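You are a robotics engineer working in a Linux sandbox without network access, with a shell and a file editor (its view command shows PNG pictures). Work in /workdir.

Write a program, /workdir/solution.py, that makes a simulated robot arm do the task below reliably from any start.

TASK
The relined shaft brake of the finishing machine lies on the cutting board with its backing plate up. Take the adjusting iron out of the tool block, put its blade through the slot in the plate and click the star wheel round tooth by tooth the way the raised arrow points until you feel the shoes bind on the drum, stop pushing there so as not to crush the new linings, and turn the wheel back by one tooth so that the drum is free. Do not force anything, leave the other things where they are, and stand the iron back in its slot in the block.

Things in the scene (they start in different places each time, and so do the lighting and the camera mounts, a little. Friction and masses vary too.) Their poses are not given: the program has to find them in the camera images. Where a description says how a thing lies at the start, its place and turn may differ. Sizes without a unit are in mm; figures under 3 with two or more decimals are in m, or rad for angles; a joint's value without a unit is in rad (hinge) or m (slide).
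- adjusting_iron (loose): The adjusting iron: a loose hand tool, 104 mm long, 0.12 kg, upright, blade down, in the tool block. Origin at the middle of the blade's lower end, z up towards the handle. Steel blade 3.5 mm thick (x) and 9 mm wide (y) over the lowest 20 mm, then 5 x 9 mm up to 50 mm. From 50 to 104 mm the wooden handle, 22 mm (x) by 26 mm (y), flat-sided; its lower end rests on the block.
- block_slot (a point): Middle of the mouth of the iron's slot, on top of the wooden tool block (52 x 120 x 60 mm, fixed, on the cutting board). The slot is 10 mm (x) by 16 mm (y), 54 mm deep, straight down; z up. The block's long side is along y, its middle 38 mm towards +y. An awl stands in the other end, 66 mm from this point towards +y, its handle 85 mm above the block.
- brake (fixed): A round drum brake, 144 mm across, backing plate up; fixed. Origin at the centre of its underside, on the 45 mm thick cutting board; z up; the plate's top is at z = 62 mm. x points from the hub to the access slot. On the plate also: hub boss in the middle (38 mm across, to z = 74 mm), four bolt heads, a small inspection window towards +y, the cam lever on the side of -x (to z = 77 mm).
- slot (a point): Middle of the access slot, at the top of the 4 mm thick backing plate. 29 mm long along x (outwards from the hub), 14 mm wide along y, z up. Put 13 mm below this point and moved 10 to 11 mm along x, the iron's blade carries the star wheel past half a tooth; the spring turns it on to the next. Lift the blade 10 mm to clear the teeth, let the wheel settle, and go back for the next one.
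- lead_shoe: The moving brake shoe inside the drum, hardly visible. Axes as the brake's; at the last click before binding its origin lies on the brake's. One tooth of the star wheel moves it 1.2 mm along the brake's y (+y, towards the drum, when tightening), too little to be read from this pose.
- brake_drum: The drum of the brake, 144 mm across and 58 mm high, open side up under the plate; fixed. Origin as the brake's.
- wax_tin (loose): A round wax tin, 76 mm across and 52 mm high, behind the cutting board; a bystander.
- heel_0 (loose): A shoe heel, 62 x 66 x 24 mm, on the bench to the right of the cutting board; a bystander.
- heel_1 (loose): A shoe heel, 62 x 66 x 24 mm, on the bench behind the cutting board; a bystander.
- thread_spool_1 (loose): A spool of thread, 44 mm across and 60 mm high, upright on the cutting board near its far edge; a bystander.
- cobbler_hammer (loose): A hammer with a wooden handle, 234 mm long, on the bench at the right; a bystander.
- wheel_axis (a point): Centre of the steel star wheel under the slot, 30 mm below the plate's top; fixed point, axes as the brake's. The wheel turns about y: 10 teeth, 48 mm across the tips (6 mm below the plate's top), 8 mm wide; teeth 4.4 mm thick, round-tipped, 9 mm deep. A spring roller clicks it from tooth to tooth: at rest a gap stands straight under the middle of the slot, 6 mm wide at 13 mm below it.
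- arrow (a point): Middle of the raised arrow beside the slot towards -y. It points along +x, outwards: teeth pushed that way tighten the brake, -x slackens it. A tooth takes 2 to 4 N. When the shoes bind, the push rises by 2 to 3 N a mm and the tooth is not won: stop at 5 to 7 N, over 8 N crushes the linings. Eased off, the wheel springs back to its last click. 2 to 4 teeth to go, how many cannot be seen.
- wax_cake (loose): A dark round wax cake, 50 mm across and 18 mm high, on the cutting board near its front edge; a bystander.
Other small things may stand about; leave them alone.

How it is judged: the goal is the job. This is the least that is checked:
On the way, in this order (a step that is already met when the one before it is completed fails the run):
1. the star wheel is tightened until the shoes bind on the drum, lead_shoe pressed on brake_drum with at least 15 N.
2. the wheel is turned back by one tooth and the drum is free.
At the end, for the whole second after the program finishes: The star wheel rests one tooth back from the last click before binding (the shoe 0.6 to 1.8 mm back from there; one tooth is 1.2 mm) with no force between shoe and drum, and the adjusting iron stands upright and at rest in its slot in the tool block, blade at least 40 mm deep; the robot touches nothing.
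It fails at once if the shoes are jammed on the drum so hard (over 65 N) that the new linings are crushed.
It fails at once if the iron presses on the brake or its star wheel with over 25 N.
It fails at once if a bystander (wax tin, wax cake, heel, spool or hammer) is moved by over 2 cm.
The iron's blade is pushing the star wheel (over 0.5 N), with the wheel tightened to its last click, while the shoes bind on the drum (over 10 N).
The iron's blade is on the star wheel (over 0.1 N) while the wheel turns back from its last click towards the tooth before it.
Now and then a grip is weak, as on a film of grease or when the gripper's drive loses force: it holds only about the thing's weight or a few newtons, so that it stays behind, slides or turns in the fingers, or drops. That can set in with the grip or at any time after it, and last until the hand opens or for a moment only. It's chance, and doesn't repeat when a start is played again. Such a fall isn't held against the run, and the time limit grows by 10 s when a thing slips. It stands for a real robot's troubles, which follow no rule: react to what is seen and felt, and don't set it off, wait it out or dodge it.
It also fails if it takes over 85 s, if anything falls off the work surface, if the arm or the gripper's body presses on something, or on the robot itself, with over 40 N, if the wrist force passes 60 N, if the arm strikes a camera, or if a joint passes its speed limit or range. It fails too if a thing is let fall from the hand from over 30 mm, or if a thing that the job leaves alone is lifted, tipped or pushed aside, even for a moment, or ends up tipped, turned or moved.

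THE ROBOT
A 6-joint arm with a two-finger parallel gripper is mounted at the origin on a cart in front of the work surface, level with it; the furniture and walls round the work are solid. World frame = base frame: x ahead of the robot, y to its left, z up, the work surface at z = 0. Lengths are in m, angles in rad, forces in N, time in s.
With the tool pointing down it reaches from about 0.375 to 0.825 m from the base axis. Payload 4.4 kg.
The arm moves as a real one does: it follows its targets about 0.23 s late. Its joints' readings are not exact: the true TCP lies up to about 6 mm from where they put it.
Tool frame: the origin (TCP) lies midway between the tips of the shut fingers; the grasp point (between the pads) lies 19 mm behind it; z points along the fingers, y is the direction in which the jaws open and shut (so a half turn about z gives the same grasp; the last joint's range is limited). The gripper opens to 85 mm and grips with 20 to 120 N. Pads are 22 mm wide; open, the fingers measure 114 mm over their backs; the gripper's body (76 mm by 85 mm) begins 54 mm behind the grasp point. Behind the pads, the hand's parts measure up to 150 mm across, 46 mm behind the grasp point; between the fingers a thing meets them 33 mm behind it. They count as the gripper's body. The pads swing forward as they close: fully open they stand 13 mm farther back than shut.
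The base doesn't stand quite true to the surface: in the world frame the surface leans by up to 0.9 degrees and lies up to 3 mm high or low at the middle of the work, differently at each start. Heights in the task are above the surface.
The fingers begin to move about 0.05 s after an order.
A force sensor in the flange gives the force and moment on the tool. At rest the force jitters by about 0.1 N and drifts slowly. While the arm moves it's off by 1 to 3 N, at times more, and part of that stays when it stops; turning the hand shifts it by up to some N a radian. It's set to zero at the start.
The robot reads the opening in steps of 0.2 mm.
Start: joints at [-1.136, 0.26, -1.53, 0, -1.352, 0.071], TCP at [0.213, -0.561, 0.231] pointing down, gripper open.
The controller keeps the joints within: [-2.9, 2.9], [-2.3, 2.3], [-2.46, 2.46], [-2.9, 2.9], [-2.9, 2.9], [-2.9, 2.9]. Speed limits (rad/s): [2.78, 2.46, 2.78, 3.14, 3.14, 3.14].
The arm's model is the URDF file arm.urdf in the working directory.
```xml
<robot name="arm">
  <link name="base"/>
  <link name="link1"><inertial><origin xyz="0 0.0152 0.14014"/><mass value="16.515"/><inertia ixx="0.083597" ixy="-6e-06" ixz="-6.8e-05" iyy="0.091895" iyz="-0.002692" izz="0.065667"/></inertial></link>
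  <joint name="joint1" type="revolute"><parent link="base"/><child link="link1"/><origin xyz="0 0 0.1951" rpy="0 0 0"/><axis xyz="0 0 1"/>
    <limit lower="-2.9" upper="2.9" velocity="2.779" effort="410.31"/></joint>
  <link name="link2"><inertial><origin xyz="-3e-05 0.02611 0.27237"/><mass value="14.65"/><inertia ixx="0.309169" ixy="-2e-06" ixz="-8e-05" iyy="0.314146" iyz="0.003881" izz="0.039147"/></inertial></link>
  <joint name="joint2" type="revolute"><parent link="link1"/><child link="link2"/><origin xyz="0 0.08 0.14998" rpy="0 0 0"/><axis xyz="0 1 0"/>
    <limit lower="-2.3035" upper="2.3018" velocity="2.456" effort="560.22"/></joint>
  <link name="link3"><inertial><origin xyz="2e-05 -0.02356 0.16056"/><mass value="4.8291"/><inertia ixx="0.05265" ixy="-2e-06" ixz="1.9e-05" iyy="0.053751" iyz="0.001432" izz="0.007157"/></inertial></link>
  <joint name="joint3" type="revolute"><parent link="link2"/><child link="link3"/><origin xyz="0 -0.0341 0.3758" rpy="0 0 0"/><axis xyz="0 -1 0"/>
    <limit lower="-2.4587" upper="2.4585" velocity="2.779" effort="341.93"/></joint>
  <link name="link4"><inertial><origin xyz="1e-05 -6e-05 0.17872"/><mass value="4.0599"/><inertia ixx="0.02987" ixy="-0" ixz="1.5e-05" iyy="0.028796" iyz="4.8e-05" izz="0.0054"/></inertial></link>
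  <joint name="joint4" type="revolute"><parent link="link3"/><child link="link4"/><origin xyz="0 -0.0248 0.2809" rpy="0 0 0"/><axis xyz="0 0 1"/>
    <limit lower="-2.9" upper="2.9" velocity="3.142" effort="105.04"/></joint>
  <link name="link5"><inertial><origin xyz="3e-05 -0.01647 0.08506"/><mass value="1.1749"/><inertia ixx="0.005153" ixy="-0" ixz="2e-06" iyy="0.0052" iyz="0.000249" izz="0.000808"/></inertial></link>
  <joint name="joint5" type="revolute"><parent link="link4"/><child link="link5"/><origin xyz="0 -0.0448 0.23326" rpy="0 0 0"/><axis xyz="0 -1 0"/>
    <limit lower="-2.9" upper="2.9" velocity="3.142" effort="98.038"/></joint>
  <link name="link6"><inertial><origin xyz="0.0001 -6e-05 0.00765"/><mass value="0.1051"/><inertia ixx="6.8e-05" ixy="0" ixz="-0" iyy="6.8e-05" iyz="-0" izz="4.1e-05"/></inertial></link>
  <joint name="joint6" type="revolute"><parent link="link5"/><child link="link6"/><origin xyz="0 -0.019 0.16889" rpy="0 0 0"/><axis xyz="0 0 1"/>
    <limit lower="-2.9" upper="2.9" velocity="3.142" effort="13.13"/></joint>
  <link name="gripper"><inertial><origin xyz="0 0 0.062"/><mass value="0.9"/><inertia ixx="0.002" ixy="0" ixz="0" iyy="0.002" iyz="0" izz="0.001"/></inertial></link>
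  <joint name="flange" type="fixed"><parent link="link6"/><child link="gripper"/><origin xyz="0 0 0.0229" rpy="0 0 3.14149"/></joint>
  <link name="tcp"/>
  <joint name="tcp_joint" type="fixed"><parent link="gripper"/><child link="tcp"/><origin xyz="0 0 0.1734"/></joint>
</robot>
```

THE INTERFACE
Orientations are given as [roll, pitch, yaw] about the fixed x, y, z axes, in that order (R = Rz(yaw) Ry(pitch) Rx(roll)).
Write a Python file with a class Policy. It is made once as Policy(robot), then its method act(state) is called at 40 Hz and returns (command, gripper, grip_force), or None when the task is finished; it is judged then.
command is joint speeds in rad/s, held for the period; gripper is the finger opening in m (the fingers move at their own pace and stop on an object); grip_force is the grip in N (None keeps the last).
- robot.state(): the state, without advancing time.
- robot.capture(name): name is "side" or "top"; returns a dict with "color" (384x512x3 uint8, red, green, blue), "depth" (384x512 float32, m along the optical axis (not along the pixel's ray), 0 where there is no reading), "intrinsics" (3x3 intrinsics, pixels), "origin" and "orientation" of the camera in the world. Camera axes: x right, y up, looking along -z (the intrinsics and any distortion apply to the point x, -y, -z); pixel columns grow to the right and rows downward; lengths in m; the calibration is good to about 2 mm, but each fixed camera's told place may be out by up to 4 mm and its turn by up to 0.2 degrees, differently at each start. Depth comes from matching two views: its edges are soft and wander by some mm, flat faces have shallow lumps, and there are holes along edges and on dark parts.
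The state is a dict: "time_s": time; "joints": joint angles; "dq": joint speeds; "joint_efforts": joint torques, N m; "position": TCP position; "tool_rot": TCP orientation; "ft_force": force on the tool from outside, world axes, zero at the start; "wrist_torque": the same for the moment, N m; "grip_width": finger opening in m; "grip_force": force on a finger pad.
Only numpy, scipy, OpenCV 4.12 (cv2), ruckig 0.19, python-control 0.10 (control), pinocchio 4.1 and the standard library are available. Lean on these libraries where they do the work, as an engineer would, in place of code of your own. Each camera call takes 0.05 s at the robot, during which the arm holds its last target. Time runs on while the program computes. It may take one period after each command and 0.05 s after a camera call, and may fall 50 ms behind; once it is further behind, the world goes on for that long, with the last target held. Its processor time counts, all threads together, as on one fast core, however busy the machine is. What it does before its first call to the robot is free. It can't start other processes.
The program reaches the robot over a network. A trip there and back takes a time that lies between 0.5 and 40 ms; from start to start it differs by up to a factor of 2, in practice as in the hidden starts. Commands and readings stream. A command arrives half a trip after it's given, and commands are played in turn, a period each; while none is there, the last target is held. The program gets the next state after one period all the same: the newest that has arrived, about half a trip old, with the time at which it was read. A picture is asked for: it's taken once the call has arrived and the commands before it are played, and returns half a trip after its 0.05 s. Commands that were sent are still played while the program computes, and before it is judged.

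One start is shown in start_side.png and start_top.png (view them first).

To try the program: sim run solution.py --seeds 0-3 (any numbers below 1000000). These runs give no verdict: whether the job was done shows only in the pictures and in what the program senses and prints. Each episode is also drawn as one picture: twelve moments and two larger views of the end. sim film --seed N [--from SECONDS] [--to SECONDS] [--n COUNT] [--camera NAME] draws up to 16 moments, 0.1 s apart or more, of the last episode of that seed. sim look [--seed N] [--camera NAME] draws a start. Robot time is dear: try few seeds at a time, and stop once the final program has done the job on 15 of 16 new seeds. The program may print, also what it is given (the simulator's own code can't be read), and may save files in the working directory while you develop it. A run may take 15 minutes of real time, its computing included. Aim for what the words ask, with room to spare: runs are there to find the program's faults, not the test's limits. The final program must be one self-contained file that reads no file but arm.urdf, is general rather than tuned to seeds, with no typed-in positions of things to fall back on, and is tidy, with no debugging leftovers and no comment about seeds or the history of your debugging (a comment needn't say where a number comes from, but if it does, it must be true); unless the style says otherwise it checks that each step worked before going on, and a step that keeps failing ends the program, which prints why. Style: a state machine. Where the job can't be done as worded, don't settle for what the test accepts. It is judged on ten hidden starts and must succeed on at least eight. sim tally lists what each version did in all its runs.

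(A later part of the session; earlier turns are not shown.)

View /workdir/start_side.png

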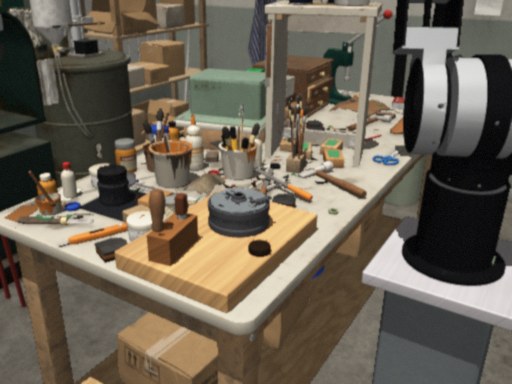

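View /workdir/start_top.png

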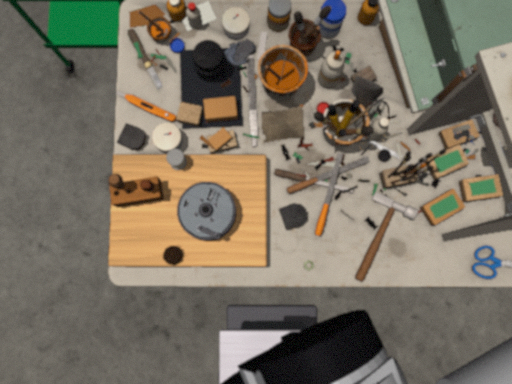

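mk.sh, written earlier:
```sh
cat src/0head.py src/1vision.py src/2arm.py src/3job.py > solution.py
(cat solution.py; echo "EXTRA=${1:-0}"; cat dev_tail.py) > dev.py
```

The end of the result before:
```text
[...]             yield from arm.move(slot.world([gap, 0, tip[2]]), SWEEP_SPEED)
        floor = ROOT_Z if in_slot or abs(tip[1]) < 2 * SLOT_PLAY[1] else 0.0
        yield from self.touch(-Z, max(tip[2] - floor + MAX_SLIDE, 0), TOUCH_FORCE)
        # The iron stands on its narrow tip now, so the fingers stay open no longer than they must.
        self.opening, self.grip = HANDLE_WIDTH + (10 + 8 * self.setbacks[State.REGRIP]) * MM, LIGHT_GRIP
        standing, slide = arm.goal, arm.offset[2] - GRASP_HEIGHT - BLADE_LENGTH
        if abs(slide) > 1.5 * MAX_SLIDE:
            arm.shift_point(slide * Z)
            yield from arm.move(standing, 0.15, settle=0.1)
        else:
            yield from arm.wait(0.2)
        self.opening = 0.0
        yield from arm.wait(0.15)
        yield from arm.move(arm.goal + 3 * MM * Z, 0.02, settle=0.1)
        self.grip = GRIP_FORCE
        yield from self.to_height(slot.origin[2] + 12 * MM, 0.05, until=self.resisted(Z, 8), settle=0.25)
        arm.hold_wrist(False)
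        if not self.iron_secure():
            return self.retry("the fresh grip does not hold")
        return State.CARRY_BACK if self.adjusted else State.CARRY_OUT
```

```bash
cd /workdir; sim run solution.py --seeds 100-107
```

```text
seed 100: ran (59.85 s)
  peaks (forces smoothed over 0.04 s; joint_speed as a share of its limit): {'wrist_N': 11.47, 'joint_speed': 0.45}
  printed:
    The shoes bind after 3 clicks; stopped pushing at 5.9 N.
    Done: the wheel is one tooth back and the iron stands in the block.
seed 101: ran (59.23 s)
  peaks (forces smoothed over 0.04 s; joint_speed as a share of its limit): {'wrist_N': 9.96, 'joint_speed': 0.45}
  printed:
    The shoes bind after 3 clicks; stopped pushing at 5.5 N.
    Done: the wheel is one tooth back and the iron stands in the block.
seed 102: ran (61.02 s)
  peaks (forces smoothed over 0.04 s; joint_speed as a share of its limit): {'wrist_N': 9.42, 'joint_speed': 0.46}
  printed:
    The shoes bind after 3 clicks; stopped pushing at 5.3 N.
    Done: the wheel is one tooth back and the iron stands in the block.
seed 103: ran (81.68 s)
  peaks (forces smoothed over 0.04 s; joint_speed as a share of its limit): {'wrist_N': 8.4, 'joint_speed': 0.43}
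  printed:
    MEASURE_SLOT: the side of the slot is not felt; trying again.
    The shoes bind after 4 clicks; stopped pushing at 5.4 N.
    Done: the wheel is one tooth back and the iron stands in the block.
seed 104: ran (52.08 s)
  peaks (forces smoothed over 0.04 s; joint_speed as a share of its limit): {'wrist_N': 11.84, 'joint_speed': 0.42}
  printed:
    The shoes bind after 2 clicks; stopped pushing at 5.4 N.
    Done: the wheel is one tooth back and the iron stands in the block.
seed 105: ran (56.75 s)
  peaks (forces smoothed over 0.04 s; joint_speed as a share of its limit): {'wrist_N': 11.96, 'joint_speed': 0.45}
  printed:
    The shoes bind after 2 clicks; stopped pushing at 5.6 N.
    RELEASE: the iron is neither in the hand nor standing in the block; trying again.
    RELEASE: the iron is neither in the hand nor standing in the block; trying again.
    RELEASE: the iron is neither in the hand nor standing in the block; trying again.
    Giving up in RELEASE: the iron is neither in the hand nor standing in the block.
seed 106: ran (65.95 s)
  peaks (forces smoothed over 0.04 s; joint_speed as a share of its limit): {'wrist_N': 11.07, 'joint_speed': 0.48}
  printed:
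    The shoes bind after 4 clicks; stopped pushing at 5.4 N.
    Done: the wheel is one tooth back and the iron stands in the block.
seed 107: ran (59.58 s)
  peaks (forces smoothed over 0.04 s; joint_speed as a share of its limit): {'wrist_N': 12.32, 'joint_speed': 0.42}
  printed:
    The shoes bind after 3 clicks; stopped pushing at 5.4 N.
    Done: the wheel is one tooth back and the iron stands in the block.
seed 100 drawn, picture: /workdir/pics/film_40_100.png
seed 101 drawn, picture: /workdir/pics/film_40_101.png
seed 102 drawn, picture: /workdir/pics/film_40_102.png
seed 103 drawn, picture: /workdir/pics/film_40_103.png
seed 104 drawn, picture: /workdir/pics/film_40_104.png
seed 105 drawn, picture: /workdir/pics/film_40_105.png
seed 106 drawn, picture: /workdir/pics/film_40_106.png
seed 107 drawn, picture: /workdir/pics/film_40_107.png
8 run
```

View /workdir/pics/film_40_105.png

```bash
cd /workdir; sim run dev.py --seeds 103 | grep -v drawn; sim run dev.py --seeds 105 | grep -v drawn
```

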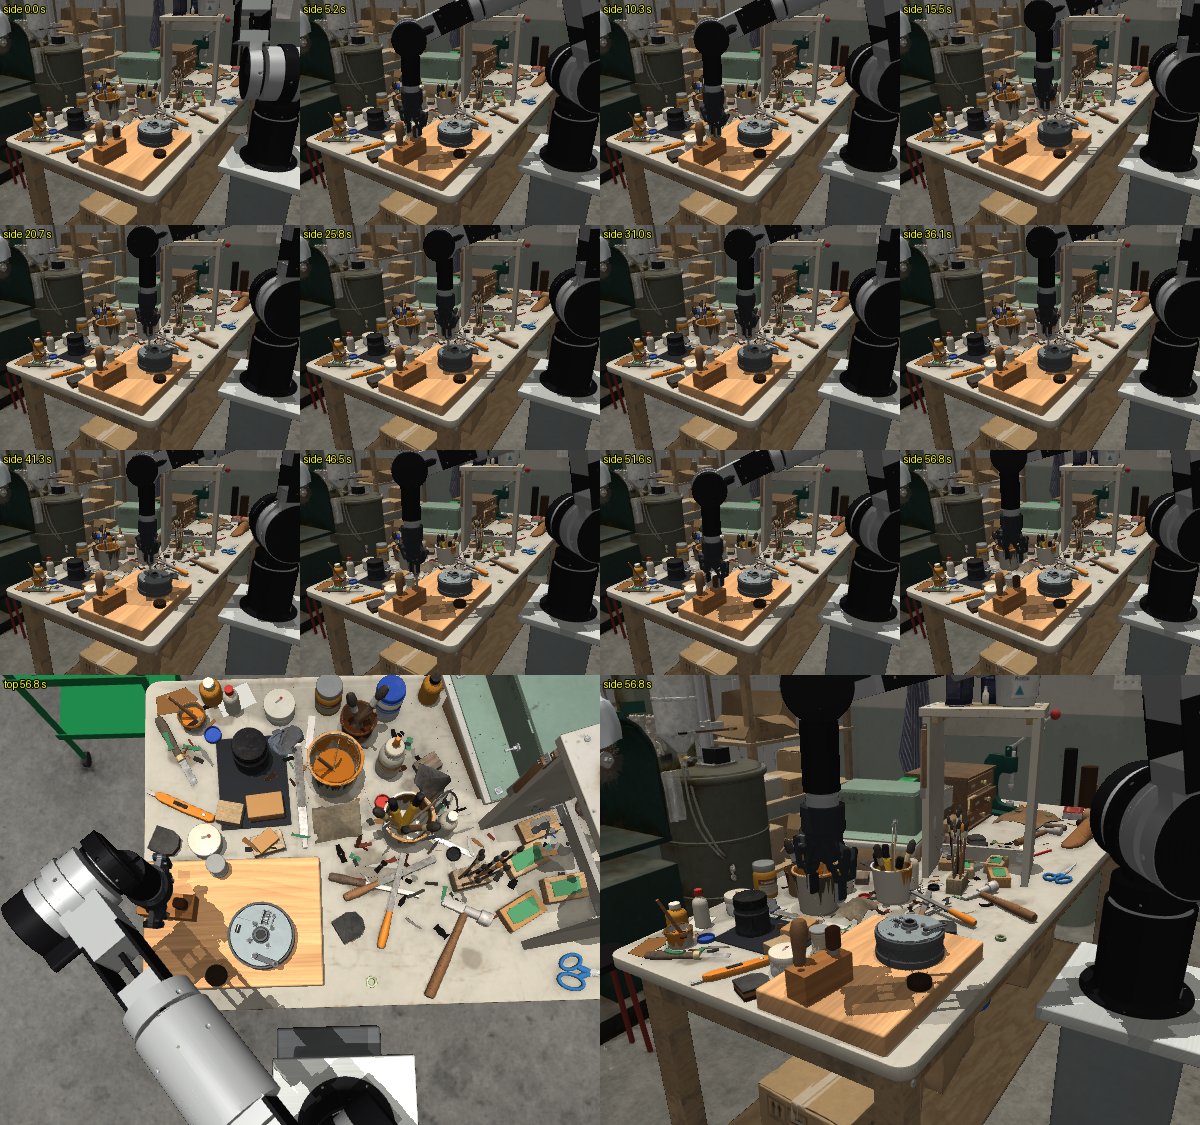

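```text
seed 103: ran (66.71 s, 0.05 s of it while the program computed)
  peaks (forces smoothed over 0.04 s; joint_speed as a share of its limit): {'wrist_N': 9.79, 'joint_speed': 0.43}
  printed:
    LOOK@0.0 APPROA@0.4 GRASP@3.5 DRAW@7.0 CARRY_@11.1 FIND_P@12.6 ENTER_@15.2 MEASUR@17.9 ENGAGE@22.3 TIGHTE@24.3 ENGAGE@28.2 TIGHTE@30.7 ENGAGE@34.6 TIGHTE@37.1 ENGAGE@41.0 TIGHTE@43.5 ENGAGE@47.4 TIGHTE@49.9 The shoes bind after 4 clicks; stopped pushing at 5.4 N.
    BACK_O@52.4 WITHDR@54.9 CARRY_@55.8 STOW@57.8 RELEAS@63.8 Done: the wheel is one tooth back and the iron stands in the block.
    DONE@65.2 
    key 56291 clicks 4 bind 5.43 slot err [ 2.2 -0.5  0.1] yaws [ -2. -22.] sight [0, 0, -2, None, None, None, None, None, None, None, 0, 0] 
     {'LOOK': 0, 'APPROA': 0, 'GRASP': 6.2, 'DRAW': 6.1, 'CARRY_': 3.3, 'FIND_P': 1.9, 'ENTER_': 10.7, 'MEASUR': 4.1, 'ENGAGE': 1.9, 'TIGHTE': 5.6, 'BACK_O': 5.5, 'WITHDR': 1.4, 'STOW': 1.5, 'RELEAS': 7.6, 'DONE': 0.5}
1 run
seed 105: ran (56.75 s)
  peaks (forces smoothed over 0.04 s; joint_speed as a share of its limit): {'wrist_N': 11.96, 'joint_speed': 0.45}
  printed:
    LOOK@0.0 APPROA@0.4 GRASP@3.4 DRAW@7.6 CARRY_@11.7 FIND_P@13.3 ENTER_@15.8 MEASUR@18.4 ENGAGE@22.9 TIGHTE@25.0 ENGAGE@28.7 TIGHTE@31.2 ENGAGE@34.9 TIGHTE@37.4 The shoes bind after 2 clicks; stopped pushing at 5.6 N.
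    BACK_O@39.7 WITHDR@42.1 CARRY_@43.1 STOW@45.2 RELEAS@51.2 RELEASE: the iron is neither in the hand nor standing in the block; trying again.
    RELEASE: the iron is neither in the hand nor standing in the block; trying again.
    RELEASE: the iron is neither in the hand nor standing in the block; trying again.
    Giving up in RELEASE: the iron is neither in the hand nor standing in the block.
    FAILED@55.3 
    key 42715 clicks 2 bind 6.27 slot err [0.7 1.3 0.5] yaws [ -7. -16.] sight [12, -2, -1, -1, -2, -1, -1, -2, -2, -11, -12, -11, -11] 
     {'LOOK': 0, 'APPROA': 0, 'GRASP': 6.8, 'DRAW': 3.5, 'CARRY_': 3.2, 'FIND_P': 1.6, 'ENTER_': 13.2, 'MEASUR': 5.0, 'ENGAGE': 1.3, 'TIGHTE': 7.3, 'BACK_O': 6.9, 'WITHDR': 1.4, 'STOW': 1.9, 'RELEAS': 8.9, 'FAILED': 0.7}
1 run
```

```bash
cd /workdir; python3 v7.py 42715 56291; python3 v6.py 42715 56291 | tail -2 | tr -d "'(),"
```

View /workdir/pics/b.png

```text
42715 [LOOK 64/0.19 GRAS 76/0.16 DRAW 75/0.17 CARR 76/0.14 MEAS 76/0.14 ENGA 76/0.14 ENGA 77/0.14 ENGA 76/0.14 WITH 76/0.15 CARR 75/0.16 RELE 65/0.19 RELE 64/0.18 RELE 65/0.18 RELE 65/0.19] absent []
56291 [LOOK 56/0.18 GRAS 55/0.16 DRAW 56/0.17 CARR 54/0.08 MEAS 53/0.04 ENGA 53/0.05 ENGA 53/0.06 ENGA 54/0.05 ENGA 53/0.05 ENGA 53/0.05 WITH 40/0.06 CARR 56/0.16 RELE 55/0.18] absent []
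```

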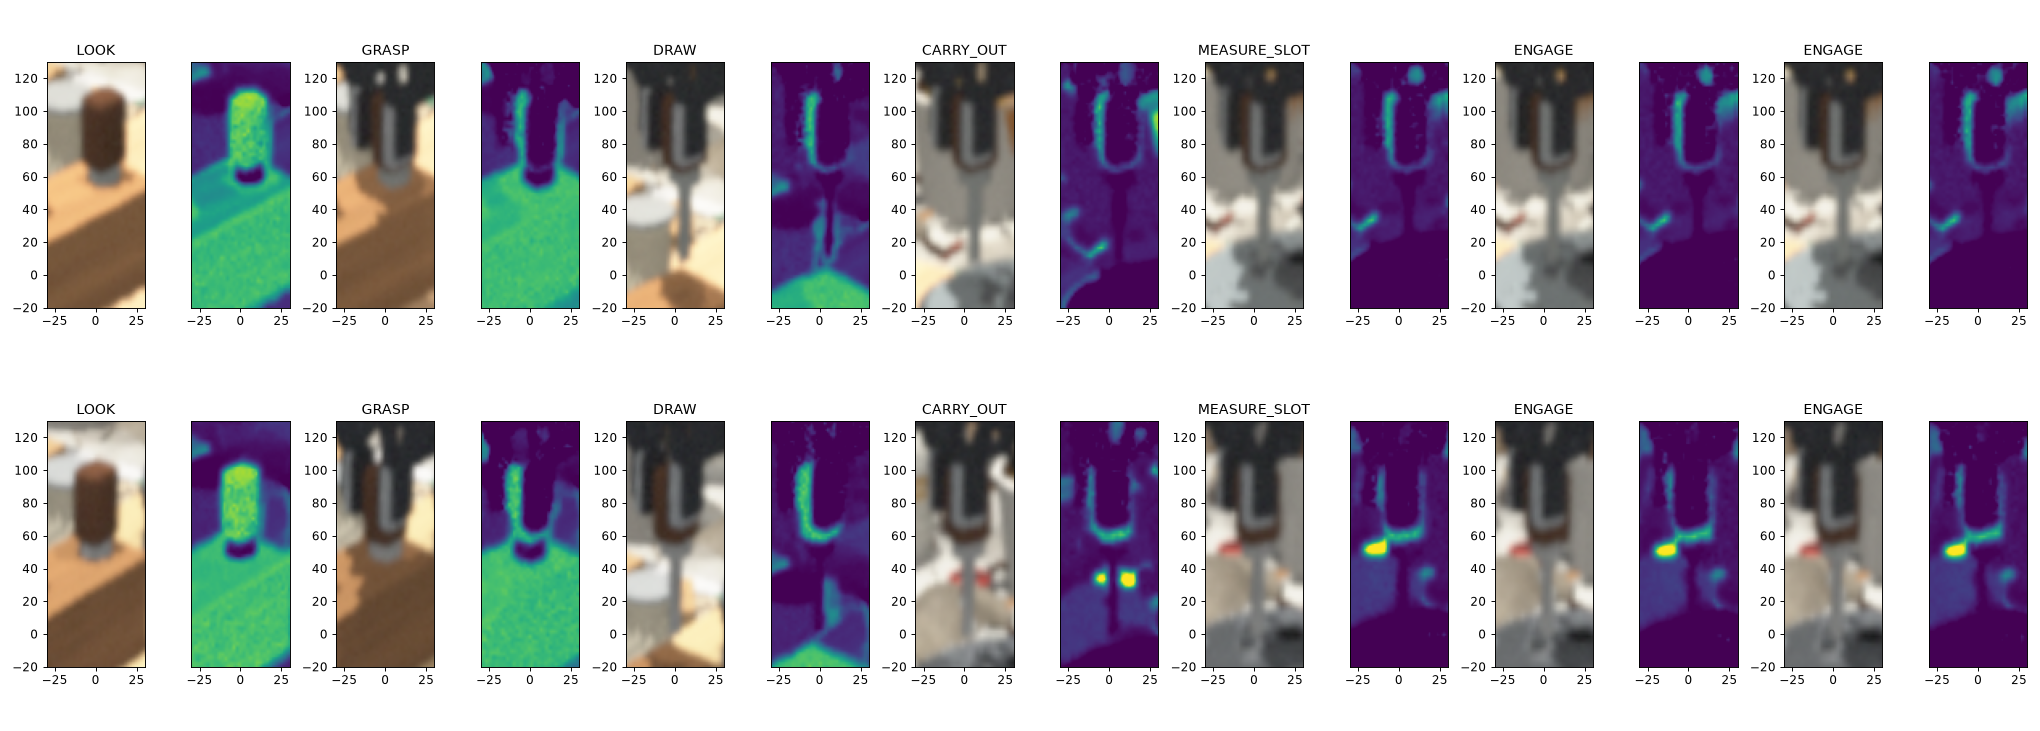

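```bash
cd /workdir; python3 - <<'E'
s=open('src/1vision.py').read()
a=s.index('def find_ferrule')
s=s[:a]+'''def find_ferrule(view, tip):
    """Height over `tip` of the edge between the iron's wood and its steel ferrule, or None."""
    sideways = np.cross(tip - view.origin, Z)
    sideways /= np.linalg.norm(sideways)
    heights = BLADE_LENGTH + np.arange(-42, 76) * MM
    grid = tip + heights[:, None, None] * Z + np.arange(-22, 23)[:, None] * MM * sideways
    # In blue light the wood and the fingers that partly hide it are both far darker than steel.
    dark = ndimage.uniform_filter1d(-np.log(view.sample(view.color[..., 2], grid) + 10), 15)[:, 7:-7]
    rows = np.arange(7, len(heights) - 36)

    def band(low, high):
        return np.mean([dark[rows + i] for i in range(low, high)], axis=0)

    handle = np.min([band(0, 6), band(0, 18), band(18, 36)], axis=0) - band(-7, 0)
    edge = band(0, 4) - band(-4, 0)
    best = np.unravel_index(np.argmax(handle + edge / 2), handle.shape)
    return heights[rows[best[0]]] if handle[best] > 0.3 else None
'''
open('src/1vision.py','w').write(s)
E
sed -i 's/> 0.075/> 0.3/; s/a\[0\]==.FIND_PLATE./a[0] in("FIND_PLATE","CARRY_OUT")/' v6.py; sh mk.sh; python3 v6.py 33835 53613 87574 15000 12070 18851 89127 42715 56291| tr -d "'(),"
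```

```text
0 [48/0.87 48/0.88 48/0.86] absent 43/0.31
1 [63/0.91 63/0.91 63/0.91] absent 59/0.52
2 [54/0.94 54/0.94 54/0.94] absent 72/0.47
3 [63/0.81 64/0.82 63/0.80] absent 86/0.44
4 [56/0.62 56/0.62 56/0.63] absent 50/0.33
5 [55/0.89 55/0.90 56/0.90] absent 81/0.64
33835 [LOOK 56/0.62 DRAW 67/0.65 FIND 67/0.63 DONE 56/0.64] absent [72/0.12 72/0.13]
53613 [LOOK 58/0.87 DRAW 58/0.90 FIND 58/0.91 DONE 58/0.90] absent [23/0.24 23/0.25]
87574 [LOOK 60/0.99 GRAS 58/0.74 RECO 55/0.79 RECO 58/0.76 GRAS 59/0.74 DRAW 60/0.85 CARR 61/0.99 MEAS 61/0.99 ENGA 61/0.99 ENGA 61/0.96 ENGA 61/0.97 ENGA 61/0.97 WITH 61/0.97 CARR 60/0.83 RELE 60/1.02] absent [43/-0.08 42/-0.06]
15000 [LOOK 62/0.75 GRAS 70/0.66 DRAW 73/0.86 CARR 64/0.74 MEAS 64/0.67 ENGA 52/0.68 RECO 61/0.72 REGR 61/0.67 CARR 61/0.70 MEAS 64/0.70 ENGA 64/0.71 ENGA 64/0.72 ENGA 64/0.71 WITH 64/0.71 CARR 76/0.82 RELE 62/0.78] absent [68/0.37 68/0.37 68/0.34 68/0.35]
12070 [LOOK 57/0.68 GRAS 57/0.73 DRAW 57/0.78 CARR 58/0.73 MEAS 58/0.74 ENGA 58/0.74 ENGA 58/0.75 ENGA 58/0.73 WITH 34/0.75 RECO 58/0.74 REGR 61/0.69 CARR 61/0.73 RECO 61/0.68 RELE 58/0.73] absent [77/-0.01 77/-0.01]
18851 [LOOK 56/0.61 GRAS 56/0.67 DRAW 57/0.70 CARR 57/0.51 ENTE 38/0.55 RECO 57/0.55 REGR 56/0.52 CARR 56/0.49 MEAS 56/0.51 ENGA 56/0.48 ENGA 56/0.48 ENGA 56/0.49 ENGA 56/0.48 ENGA 56/0.49 WITH 56/0.52 CARR 56/0.69 RELE 56/0.62] absent [41/0.12 41/0.12 44/0.04 44/0.04]
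89127 [LOOK 57/0.85 GRAS 57/0.87 DRAW 57/0.83 FIND 58/0.77 ENGA 58/0.77 ENGA 58/0.76 ENGA 58/0.77 ENGA 58/0.76 WITH 58/0.76 WITH 57/0.83 RELE 57/0.83] absent [70/0.05 70/0.05]
42715 [LOOK 65/0.85 GRAS 77/0.59 DRAW 65/0.75 CARR 77/0.65 MEAS 77/0.64 ENGA 77/0.67 ENGA 77/0.65 ENGA 77/0.65 WITH 77/0.66 CARR 64/0.76 RELE 65/0.88 RELE 65/0.84 RELE 65/0.85 RELE 65/0.87] absent [84/0.00 84/0.00]
56291 [LOOK 56/0.90 GRAS 73/0.61 DRAW 56/0.90 CARR 55/0.72 MEAS 76/0.90 ENGA 76/0.88 ENGA 76/0.89 ENGA 76/0.90 ENGA 76/0.89 ENGA 76/0.90 WITH 73/0.91 CARR 56/0.91 RELE 56/0.88] absent [45/-0.12 45/-0.12]
```

```bash
cd /workdir; cat > v8.py <<'E'
exec(open('solution.py').read())
import pickle,itertools
G=[]
for k in (33835,53613,87574,15000,12070,18851,89127,42715,56291):
    D=pickle.load(open(f'data/log{k}.pkl','rb'));S=[s for s in D['shots'] if s[1]=='side'];g=[]
    for a,b in zip(S[::2],S[1::2]):
        v=View([a[2],b[2]]);tip=a[3] if a[0] not in('LOOK','DONE','RELEASE') else D['block'][0]-.05*Z
        sw=np.cross(tip-v.origin,Z);sw/=np.linalg.norm(sw);H=50+np.arange(-42,76)
        grid=tip+H[:,None,None]*MM*Z+np.arange(-26,27)[:,None]*MM*sw
        g.append((a[0][:2],np.stack([v.sample(v.color[...,c],grid) for c in range(3)])))
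    G.append((k,g))
def f(c,lev,w,cl,wr):
    d=-np.log(np.maximum(c[2],lev)+10)
    if cl: d=ndimage.grey_closing(d,size=cl)
    d=ndimage.uniform_filter1d(d,w)[:,11:-11];r=ndimage.uniform_filter1d(np.minimum((c[0]-c[1])/(c[0]+c[1]+10),.22),11)[:,11:-11]
    rows=np.arange(7,len(H)-36);band=lambda im,l,h:np.mean([im[rows+i] for i in range(l,h)],0)
    h=np.min([band(d,0,6),band(d,0,18),band(d,18,36)],0)-band(d,-7,0);e=band(d,0,4)-band(d,-4,0)
    b=np.unravel_index(np.argmax(h+e/2+wr*(band(r,0,5)-band(r,-5,0))),h.shape);i=rows[b[0]]
    return H[i],h[b],np.median(c[2][i+5:i+35,b[1]+5:b[1]+18])
for m,w,cl,wr in[(1.2,19,None,0),(1.2,19,(3,9),0),(1.2,19,(3,9),1.5)]:
  print(m,w,cl,wr)
  for k,g in G:
    lev=f(g[0][1],0,w,cl,wr)[2]*m
    print(k,round(lev),' '.join('%s%d/%.2f'%(n,*f(c,lev,w,cl,wr)[:2]) for n,c in g))
E
python3 v8.py
```

```text
1.2 19 None 0
33835 41 LO56/0.51 DR66/0.53 FI67/0.52 DO56/0.54
53613 18 LO57/0.75 DR57/0.76 FI58/0.79 DO58/0.76
87574 25 LO60/0.89 GR58/0.64 RE55/0.64 RE58/0.64 GR58/0.66 DR59/0.77 CA61/0.91 ME61/0.92 EN61/0.90 EN61/0.89 EN61/0.89 EN61/0.90 WI61/0.90 CA59/0.74 RE60/0.94
15000 24 LO62/0.65 GR70/0.59 DR73/0.74 CA64/0.68 ME64/0.59 EN52/0.63 RE61/0.66 RE61/0.62 CA61/0.63 ME64/0.64 EN64/0.64 EN64/0.64 EN64/0.64 WI64/0.65 CA76/0.70 RE62/0.66
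12070 46 LO57/0.57 GR55/0.51 DR56/0.66 CA58/0.62 ME57/0.61 EN57/0.61 EN57/0.62 EN57/0.61 WI34/0.63 RE58/0.62 RE61/0.56 CA60/0.61 RE59/0.56 RE57/0.58
18851 52 LO56/0.50 GR56/0.54 DR56/0.58 CA70/0.47 EN38/0.48 RE57/0.49 RE55/0.45 CA55/0.43 ME55/0.45 EN55/0.44 EN55/0.44 EN55/0.44 EN55/0.44 EN55/0.44 WI55/0.46 CA56/0.59 RE56/0.53
89127 53 LO56/0.71 GR56/0.72 DR57/0.74 FI58/0.69 EN58/0.69 EN58/0.68 EN58/0.68 EN58/0.68 WI58/0.69 WI57/0.74 RE57/0.73
42715 19 LO65/0.76 GR77/0.47 DR65/0.71 CA77/0.51 ME77/0.51 EN77/0.53 EN77/0.51 EN77/0.51 WI43/0.56 CA65/0.72 RE65/0.77 RE65/0.76 RE65/0.77 RE65/0.77
56291 21 LO56/0.79 GR54/0.49 DR55/0.83 CA55/0.70 ME76/0.77 EN76/0.75 EN76/0.76 EN76/0.77 EN76/0.77 EN76/0.77 WI73/0.78 CA55/0.83 RE56/0.75
1.2 19 (3, 9) 0
33835 41 LO56/0.48 DR65/0.50 FI67/0.53 DO55/0.53
53613 18 LO58/0.73 DR57/0.73 FI58/0.79 DO58/0.74
87574 25 LO60/0.86 GR58/0.74 RE55/0.78 RE58/0.79 GR58/0.74 DR60/0.79 CA61/0.92 ME61/0.92 EN61/0.90 EN61/0.90 EN61/0.89 EN61/0.90 WI61/0.89 CA59/0.83 RE59/0.90
15000 24 LO68/0.61 GR70/0.51 DR73/0.74 CA63/0.74 ME64/0.58 EN52/0.63 RE61/0.66 RE61/0.62 CA61/0.62 ME64/0.63 EN64/0.63 EN64/0.63 EN64/0.63 WI64/0.65 CA76/0.70 RE62/0.63
12070 46 LO56/0.54 GR56/0.57 DR57/0.66 CA58/0.62 ME58/0.60 EN57/0.61 EN57/0.62 EN57/0.61 WI34/0.61 RE58/0.61 RE61/0.60 CA60/0.66 RE60/0.61 RE57/0.56
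18851 52 LO56/0.47 GR56/0.53 DR57/0.57 CA56/0.48 EN38/0.51 RE57/0.52 RE56/0.48 CA56/0.45 ME56/0.46 EN56/0.46 EN56/0.46 EN56/0.46 EN56/0.46 EN56/0.46 WI55/0.48 CA56/0.57 RE56/0.50
89127 53 LO56/0.67 GR56/0.72 DR57/0.70 FI58/0.69 EN58/0.69 EN58/0.68 EN58/0.68 EN58/0.68 WI58/0.69 WI57/0.71 RE56/0.68
42715 19 LO65/0.73 GR77/0.49 DR65/0.68 CA77/0.51 ME77/0.52 EN77/0.53 EN77/0.51 EN77/0.52 WI43/0.58 CA65/0.69 RE65/0.74 RE65/0.73 RE65/0.74 RE65/0.74
56291 21 LO56/0.73 GR54/0.60 DR55/0.85 CA54/0.71 ME76/0.79 EN76/0.77 EN76/0.78 EN76/0.79 EN76/0.79 EN76/0.79 WI73/0.80 CA55/0.86 RE55/0.70
1.2 19 (3, 9) 1.5
33835 41 LO56/0.48 DR55/0.43 FI56/0.50 DO55/0.53
53613 18 LO58/0.73 DR57/0.73 FI58/0.79 DO58/0.74
87574 25 LO60/0.86 GR58/0.74 RE55/0.78 RE58/0.79 GR58/0.74 DR60/0.79 CA61/0.92 ME61/0.92 EN61/0.90 EN61/0.90 EN61/0.89 EN61/0.90 WI61/0.89 CA59/0.83 RE59/0.90
15000 24 LO62/0.60 GR61/0.46 DR73/0.74 CA64/0.71 ME64/0.58 EN52/0.63 RE61/0.66 RE61/0.62 CA61/0.62 ME64/0.63 EN64/0.63 EN64/0.63 EN64/0.63 WI64/0.65 CA62/0.69 RE62/0.63
12070 46 LO56/0.54 GR56/0.57 DR57/0.65 CA58/0.61 ME58/0.60 EN57/0.61 EN57/0.62 EN57/0.61 WI34/0.61 RE58/0.61 RE61/0.60 CA60/0.66 RE60/0.61 RE57/0.56
18851 52 LO56/0.47 GR56/0.53 DR57/0.57 CA56/0.48 EN38/0.51 RE57/0.52 RE56/0.47 CA56/0.45 ME56/0.46 EN56/0.46 EN56/0.46 EN56/0.46 EN56/0.46 EN56/0.46 WI56/0.48 CA56/0.57 RE56/0.50
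89127 53 LO56/0.67 GR56/0.72 DR57/0.70 FI58/0.69 EN58/0.69 EN58/0.68 EN58/0.68 EN58/0.68 WI58/0.69 WI57/0.71 RE56/0.67
42715 19 LO65/0.73 GR77/0.48 DR65/0.68 CA77/0.51 ME77/0.52 EN77/0.53 EN77/0.51 EN77/0.52 WI43/0.58 CA64/0.68 RE65/0.74 RE65/0.73 RE65/0.74 RE65/0.74
56291 21 LO56/0.73 GR54/0.60 DR55/0.85 CA55/0.66 ME76/0.79 EN76/0.77 EN76/0.78 EN76/0.79 EN76/0.79 EN76/0.79 WI73/0.80 CA55/0.85 RE55/0.70
```

```bash
cd /workdir; sed -i '/^def f(c/,$d' v8.py; cat >> v8.py <<'E'
from scipy import signal
def f(c):
    d=ndimage.uniform_filter1d(-np.log(c[2]+10),15)[:,11:-11]
    rows=np.arange(7,len(H)-36);band=lambda im,l,h:np.mean([im[rows+i] for i in range(l,h)],0)
    h=np.min([band(d,0,6),band(d,0,18),band(d,18,36)],0)-band(d,-7,0);e=band(d,0,4)-band(d,-4,0)
    s=np.minimum(h,1.3*e).max(1);p,_=signal.find_peaks(s,height=.2,distance=5)
    return ','.join('%d/%.0f'%(H[rows[i]],100*s[i]) for i in p)
for k,g in G: print(k,' '.join(n+':'+f(c) for n,c in g))
E
python3 v8.py
```

```text
33835 LO:56/62 DR:56/53,66/61 FI:50/33,56/59,67/58 DO:56/63
53613 LO:42/29,58/87 DR:23/25,33/36,58/90,71/48 FI:30/43,37/24,58/90,69/48 DO:23/22,30/39,58/89
87574 LO:60/97 GR:58/74,73/70 RE:55/79,72/61 RE:57/79,77/58 GR:58/75,73/67 DR:37/44,60/85,75/62,82/23 CA:55/49,61/98,77/47 ME:21/34,61/98,69/28,77/47 EN:21/33,36/21,61/99,69/31,77/44 EN:21/33,36/20,61/96,69/33,77/43 EN:21/33,36/21,61/96,70/28,77/42 EN:21/33,36/20,61/97,69/31,77/41 WI:17/25,22/22,29/25,60/94,77/46 CA:39/46,59/83,75/59,83/22 RE:60/101
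15000 LO:49/21,62/75,68/67 GR:62/57,70/65,75/43 DR:63/67,73/85 CA:64/74,77/29 ME:31/50,44/27,64/66,72/44,77/29 EN:32/49,46/28,52/66,70/28,76/28 RE:42/50,61/72,80/26,87/29 RE:21/49,34/20,61/66,72/33 CA:20/36,28/50,40/30,60/68,72/37,77/27 ME:32/49,45/23,64/69,75/35 EN:32/48,44/25,64/71,76/38 EN:32/48,44/25,64/71,76/37 EN:32/48,44/25,64/71,76/40 WI:24/43,64/71,80/28 CA:63/77,76/82 RE:62/77,69/64
12070 LO:57/67 GR:57/73,78/51 DR:49/31,57/77,78/44 CA:16/28,23/37,58/73,71/31,79/45 ME:31/43,41/35,58/73,79/44 EN:31/41,41/35,58/73,79/44 EN:31/41,41/35,58/74,79/44 EN:31/41,41/35,58/72,79/44 WI:22/35,34/75,79/41 RE:46/34,58/74 RE:20/26,32/29,62/67,80/37 CA:53/24,61/72,78/37 RE:61/68,69/23,78/44 RE:58/72
18851 LO:56/61 GR:56/67,70/30 DR:43/23,57/70,71/23 CA:57/50,70/50 EN:38/53,71/41,80/32 RE:57/53 RE:56/52,75/43 CA:56/49,71/43,79/44 ME:56/50,71/41,85/32 EN:57/47,71/40,84/29 EN:57/47,71/42,84/29 EN:56/47,71/41,84/29 EN:56/47,71/40,84/29 EN:56/47,71/42,84/29 WI:56/52,71/43,80/34 CA:40/20,45/23,56/69,71/23 RE:56/61
89127 LO:57/85 GR:57/87,72/35 DR:57/83,72/37 FI:58/75,79/49 EN:58/76,76/23 EN:58/75,76/23 EN:58/75,76/24 EN:58/74,76/23 WI:58/76,76/31 WI:57/83,72/34 RE:57/83
42715 LO:54/20,65/84 GR:47/33,77/59 DR:50/28,56/38,65/74,77/59 CA:30/49,36/33,61/34,77/64 ME:47/54,61/33,77/64 EN:47/52,62/35,77/67 EN:47/52,62/34,67/22,77/65 EN:47/52,62/33,77/64 WI:43/56,61/34,77/66 CA:50/24,56/40,65/74,76/57 RE:48/22,65/88 RE:48/21,65/84 RE:48/22,65/85 RE:48/22,65/86
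56291 LO:56/88 GR:54/52,74/59 DR:39/23,47/35,56/89,74/49 CA:47/32,56/70,73/54 ME:46/26,53/59,76/90 EN:45/25,54/62,76/88 EN:45/25,54/60,76/88 EN:44/25,54/59,76/89 EN:45/25,54/61,76/89 EN:44/25,54/60,76/89 WI:17/27,27/29,42/30,55/59,73/91 CA:39/21,48/34,56/89,74/48 RE:56/87
```

```bash
cd /workdir; python3 - <<'E'
def sub(f,*ps):
    s=open(f).read()
    for a,b in ps:
        assert a in s,a
        s=s.replace(a,b)
    open(f,'w').write(s)
sub('src/1vision.py',('''def find_ferrule(view, tip):
    """Height over `tip` of the edge between the iron's wood and its steel ferrule, or None."""''','''def find_ferrule(view, tip, expected=None):
    """Height over `tip` of the edge between the iron's wood and its steel ferrule, or None.

    Fingers and background make like edges, so one near the `expected` height is preferred.
    """'''),
('''    best = np.unravel_index(np.argmax(handle + edge / 2), handle.shape)
    return heights[rows[best[0]]] if handle[best] > 0.3 else None
''','''    score = np.minimum(handle, 1.3 * edge).max(axis=1)
    peaks, _ = signal.find_peaks(score, height=0.25, distance=5)
    found = heights[rows[peaks]]
    if expected is not None and np.any(np.abs(found - expected) < SIGHT_TOLERANCE):
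        return found[np.argmin(np.abs(found - expected))]
    return min(found[score[peaks] > max(0.4, 0.85 * score.max())], default=None)
'''))
sub('src/0head.py',("ndimage, optimize","ndimage, optimize, signal"),
("HELD_SIGHT_BIAS = 1.5 * MM  # the ferrule reads this much higher in the air than in the block\nMAX_SLIDE = 4 * MM  # of the iron in the fingers","# Checks.\nSIGHT_TOLERANCE = 5.5 * MM  # an iron seen further than this from its height has moved\nHEIGHT_MARGIN = 4 * MM  # either side of where the iron should come to rest"))
sub('src/3job.py',('''    def sight_iron(self, tip):
        """How far over `tip` the side camera puts the blade's tip, or None if it sees no iron."""
        height = find_ferrule(View([self.robot.capture("side") for _ in range(2)]), tip)
''','''    def side_view(self):
        return View([self.robot.capture("side") for _ in range(2)])

    def sight_iron(self, tip, held):
        """How far over `tip` the side camera puts the blade's tip, or None if it sees no iron."""
        height = find_ferrule(self.side_view(), tip, self.ferrule_height if held else None)
'''),
("self.sight_iron(self.block.world(-BLADE_LENGTH * Z))","self.sight_iron(self.block.world(-BLADE_LENGTH * Z), held=False)"),("abs(rise) < 6 * MM","abs(rise) < SIGHT_TOLERANCE"),
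("self.arm.point + HELD_SIGHT_BIAS * Z","self.arm.point, held=True"),("abs(rise) <= MAX_SLIDE","abs(rise) < SIGHT_TOLERANCE"),("1.5 * MAX_SLIDE","SIGHT_TOLERANCE"),("MAX_SLIDE","HEIGHT_MARGIN"),
('''        side = View([self.robot.capture("side") for _ in range(2)])''','''        self.first_view = self.side_view()'''),("find_ferrule(side,","find_ferrule(self.first_view,"),
("        self.ferrule_height = None ","        self.first_view = None  # from the side, of the iron in the block\n        self.ferrule_height = None "),
("self.ferrule_height += self.sight_iron(arm.point) or 0.0","self.ferrule_height = find_ferrule(self.first_view, arm.point) or self.ferrule_height"),
('''        if block.local(arm.goal)[2] > -HEIGHT_MARGIN and not''','''        inside = block.local(arm.goal)[2] < -HEIGHT_MARGIN
        if not inside and not'''))
sub('dev_tail.py',("(s,tip):","(s,tip,held):"),("sight_iron(tip)","sight_iron(tip,held)"))
E
sh mk.sh; python3 - <<'E'
exec(open('solution.py').read())
import pickle
for k in (33835,53613,87574,15000,12070,18851,89127,42715,56291):
    D=pickle.load(open(f'data/log{k}.pkl','rb'));S=[s for s in D['shots'] if s[1]=='side'];V=[(a[0],View([a[2],b[2]]),a[3]) for a,b in zip(S[::2],S[1::2])]
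    ref=find_ferrule(V[0][1],V[1][2]);o=[]
    for n,v,p in V[2:]:
        h=find_ferrule(v,D['block'][0]-.05*Z) if n in('DONE','RELEASE') else find_ferrule(v,p,ref);o.append(n[:2]+str(h and round((h-ref)*1e3)))
    print(k,*o,'| empty block:',[find_ferrule(v,D['block'][0]-.05*Z) for n,v,p in V if n=='ENGAGE'][:1])
E
sim run solution.py --seeds 200-207
```

```text
33835 FI-1 DO-1 | empty block: []
53613 FI1 DO1 | empty block: []
87574 RE-4 RE-2 GR-1 DR1 CA2 ME2 EN2 EN2 EN2 EN2 WI1 CA0 RE1 | empty block: [None]
15000 DR1 CA2 ME2 EN-10 RE-1 RE-1 CA-2 ME2 EN2 EN2 EN2 WI2 CA1 RE0 | empty block: [None]
12070 DR0 CA1 ME1 EN1 EN1 EN1 WI-23 RE1 RE5 CA4 RE4 RE1 | empty block: [None]
18851 DR1 CA1 EN-18 RE1 RE0 CA0 ME0 EN1 EN1 EN0 EN0 EN0 WI0 CA0 RE0 | empty block: [None]
89127 DR0 FI1 EN1 EN1 EN1 EN1 WI1 WI0 RE0 | empty block: [None]
42715 DR1 CA-3 ME-3 EN-2 EN-2 EN-2 WI-3 CA1 RE1 RE1 RE1 RE1 | empty block: [None]
56291 DR1 CA1 ME-2 EN-1 EN-1 EN-1 EN-1 EN-1 WI0 CA1 RE1 | empty block: [None]
seed 200: ran (91.28 s)
  peaks (forces smoothed over 0.04 s; joint_speed as a share of its limit): {'wrist_N': 26.47, 'joint_speed': 0.44}
  printed:
    DRAW: the grip has gone weak; trying again.
    ENGAGE: the blade does not go between the teeth; trying again.
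    ENGAGE: the blade does not go between the teeth; trying again.
    The shoes bind after 2 clicks; stopped pushing at 5.9 N.
    Done: the wheel is one tooth back and the iron stands in the block.
seed 201: ran (60.71 s)
  peaks (forces smoothed over 0.04 s; joint_speed as a share of its limit): {'wrist_N': 10.62, 'joint_speed': 0.42}
  printed:
    The shoes bind after 3 clicks; stopped pushing at 5.5 N.
    Done: the wheel is one tooth back and the iron stands in the block.
seed 202: ran (60.37 s)
  peaks (forces smoothed over 0.04 s; joint_speed as a share of its limit): {'wrist_N': 11.38, 'joint_speed': 0.42}
  printed:
    The shoes bind after 3 clicks; stopped pushing at 5.6 N.
    Done: the wheel is one tooth back and the iron stands in the block.
seed 203: ran (58.27 s)
  peaks (forces smoothed over 0.04 s; joint_speed as a share of its limit): {'wrist_N': 10.8, 'joint_speed': 0.42}
  printed:
    The shoes bind after 3 clicks; stopped pushing at 5.5 N.
    Done: the wheel is one tooth back and the iron stands in the block.
seed 204: ran (58.36 s)
  peaks (forces smoothed over 0.04 s; joint_speed as a share of its limit): {'wrist_N': 11.11, 'joint_speed': 0.42}
  printed:
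    The shoes bind after 2 clicks; stopped pushing at 5.8 N.
    Done: the wheel is one tooth back and the iron stands in the block.
seed 205: ran (65.84 s)
  peaks (forces smoothed over 0.04 s; joint_speed as a share of its limit): {'wrist_N': 10.61, 'joint_speed': 0.42}
  printed:
    The shoes bind after 4 clicks; stopped pushing at 5.6 N.
    Done: the wheel is one tooth back and the iron stands in the block.
seed 206: ran (60.29 s)
  peaks (forces smoothed over 0.04 s; joint_speed as a share of its limit): {'wrist_N': 9.88, 'joint_speed': 0.42}
  printed:
    The shoes bind after 3 clicks; stopped pushing at 5.4 N.
    Done: the wheel is one tooth back and the iron stands in the block.
seed 207: ran (58.68 s)
  peaks (forces smoothed over 0.04 s; joint_speed as a share of its limit): {'wrist_N': 11.2, 'joint_speed': 0.42}
  printed:
    The shoes bind after 3 clicks; stopped pushing at 5.6 N.
    Done: the wheel is one tooth back and the iron stands in the block.
seed 200 drawn, picture: /workdir/pics/film_50_200.png
seed 201 drawn, picture: /workdir/pics/film_50_201.png
seed 202 drawn, picture: /workdir/pics/film_50_202.png
seed 203 drawn, picture: /workdir/pics/film_50_203.png
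seed 204 drawn, picture: /workdir/pics/film_50_204.png
seed 205 drawn, picture: /workdir/pics/film_50_205.png
seed 206 drawn, picture: /workdir/pics/film_50_206.png
seed 207 drawn, picture: /workdir/pics/film_50_207.png
8 run
```

```bash
cd /workdir; sim film --seed 200 --from 6 --to 51 --n 16 --camera side; sim run dev.py --seeds 200 | grep -v drawn; ls -t pics | head -3
```

```text
picture: /workdir/pics/part_1_200.png
seed 200: stopped at 85.00 s: out of time (85.0 s, 0.14 s of it while the program computed)
  peaks (forces smoothed over 0.04 s; joint_speed as a share of its limit): {'wrist_N': 26.74, 'joint_speed': 0.44}
  printed:
    LOOK@0.0 APPROA@0.4 GRASP@3.5 DRAW@7.0 CARRY_@10.6 FIND_P@12.2 ENTER_@14.7 MEASUR@17.4 ENGAGE@20.9 ENGAGE: the blade does not go between the teeth; trying again.
    RECOVE@22.5 REGRIP@22.8 CARRY_@25.2 FIND_P@26.0 ENTER_@29.1 MEASUR@31.7 ENGAGE@36.0 ENGAGE: the blade does not go between the teeth; trying again.
    RECOVE@37.6 REGRIP@37.8 CARRY_@40.0 FIND_P@40.8 ENTER_@43.8 MEASUR@46.5 ENGAGE@50.7 TIGHTE@52.8 ENGAGE@56.8 TIGHTE@59.3 ENGAGE@63.2 TIGHTE@65.7 ENGAGE@69.7 TIGHTE@72.2 The shoes bind after 3 clicks; stopped pushing at 5.3 N.
    BACK_O@74.8 WITHDR@77.3 CARRY_@78.3 STOW@80.4 
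1 run
film_51_200.png
part_1_200.png
film_50_207.png
```

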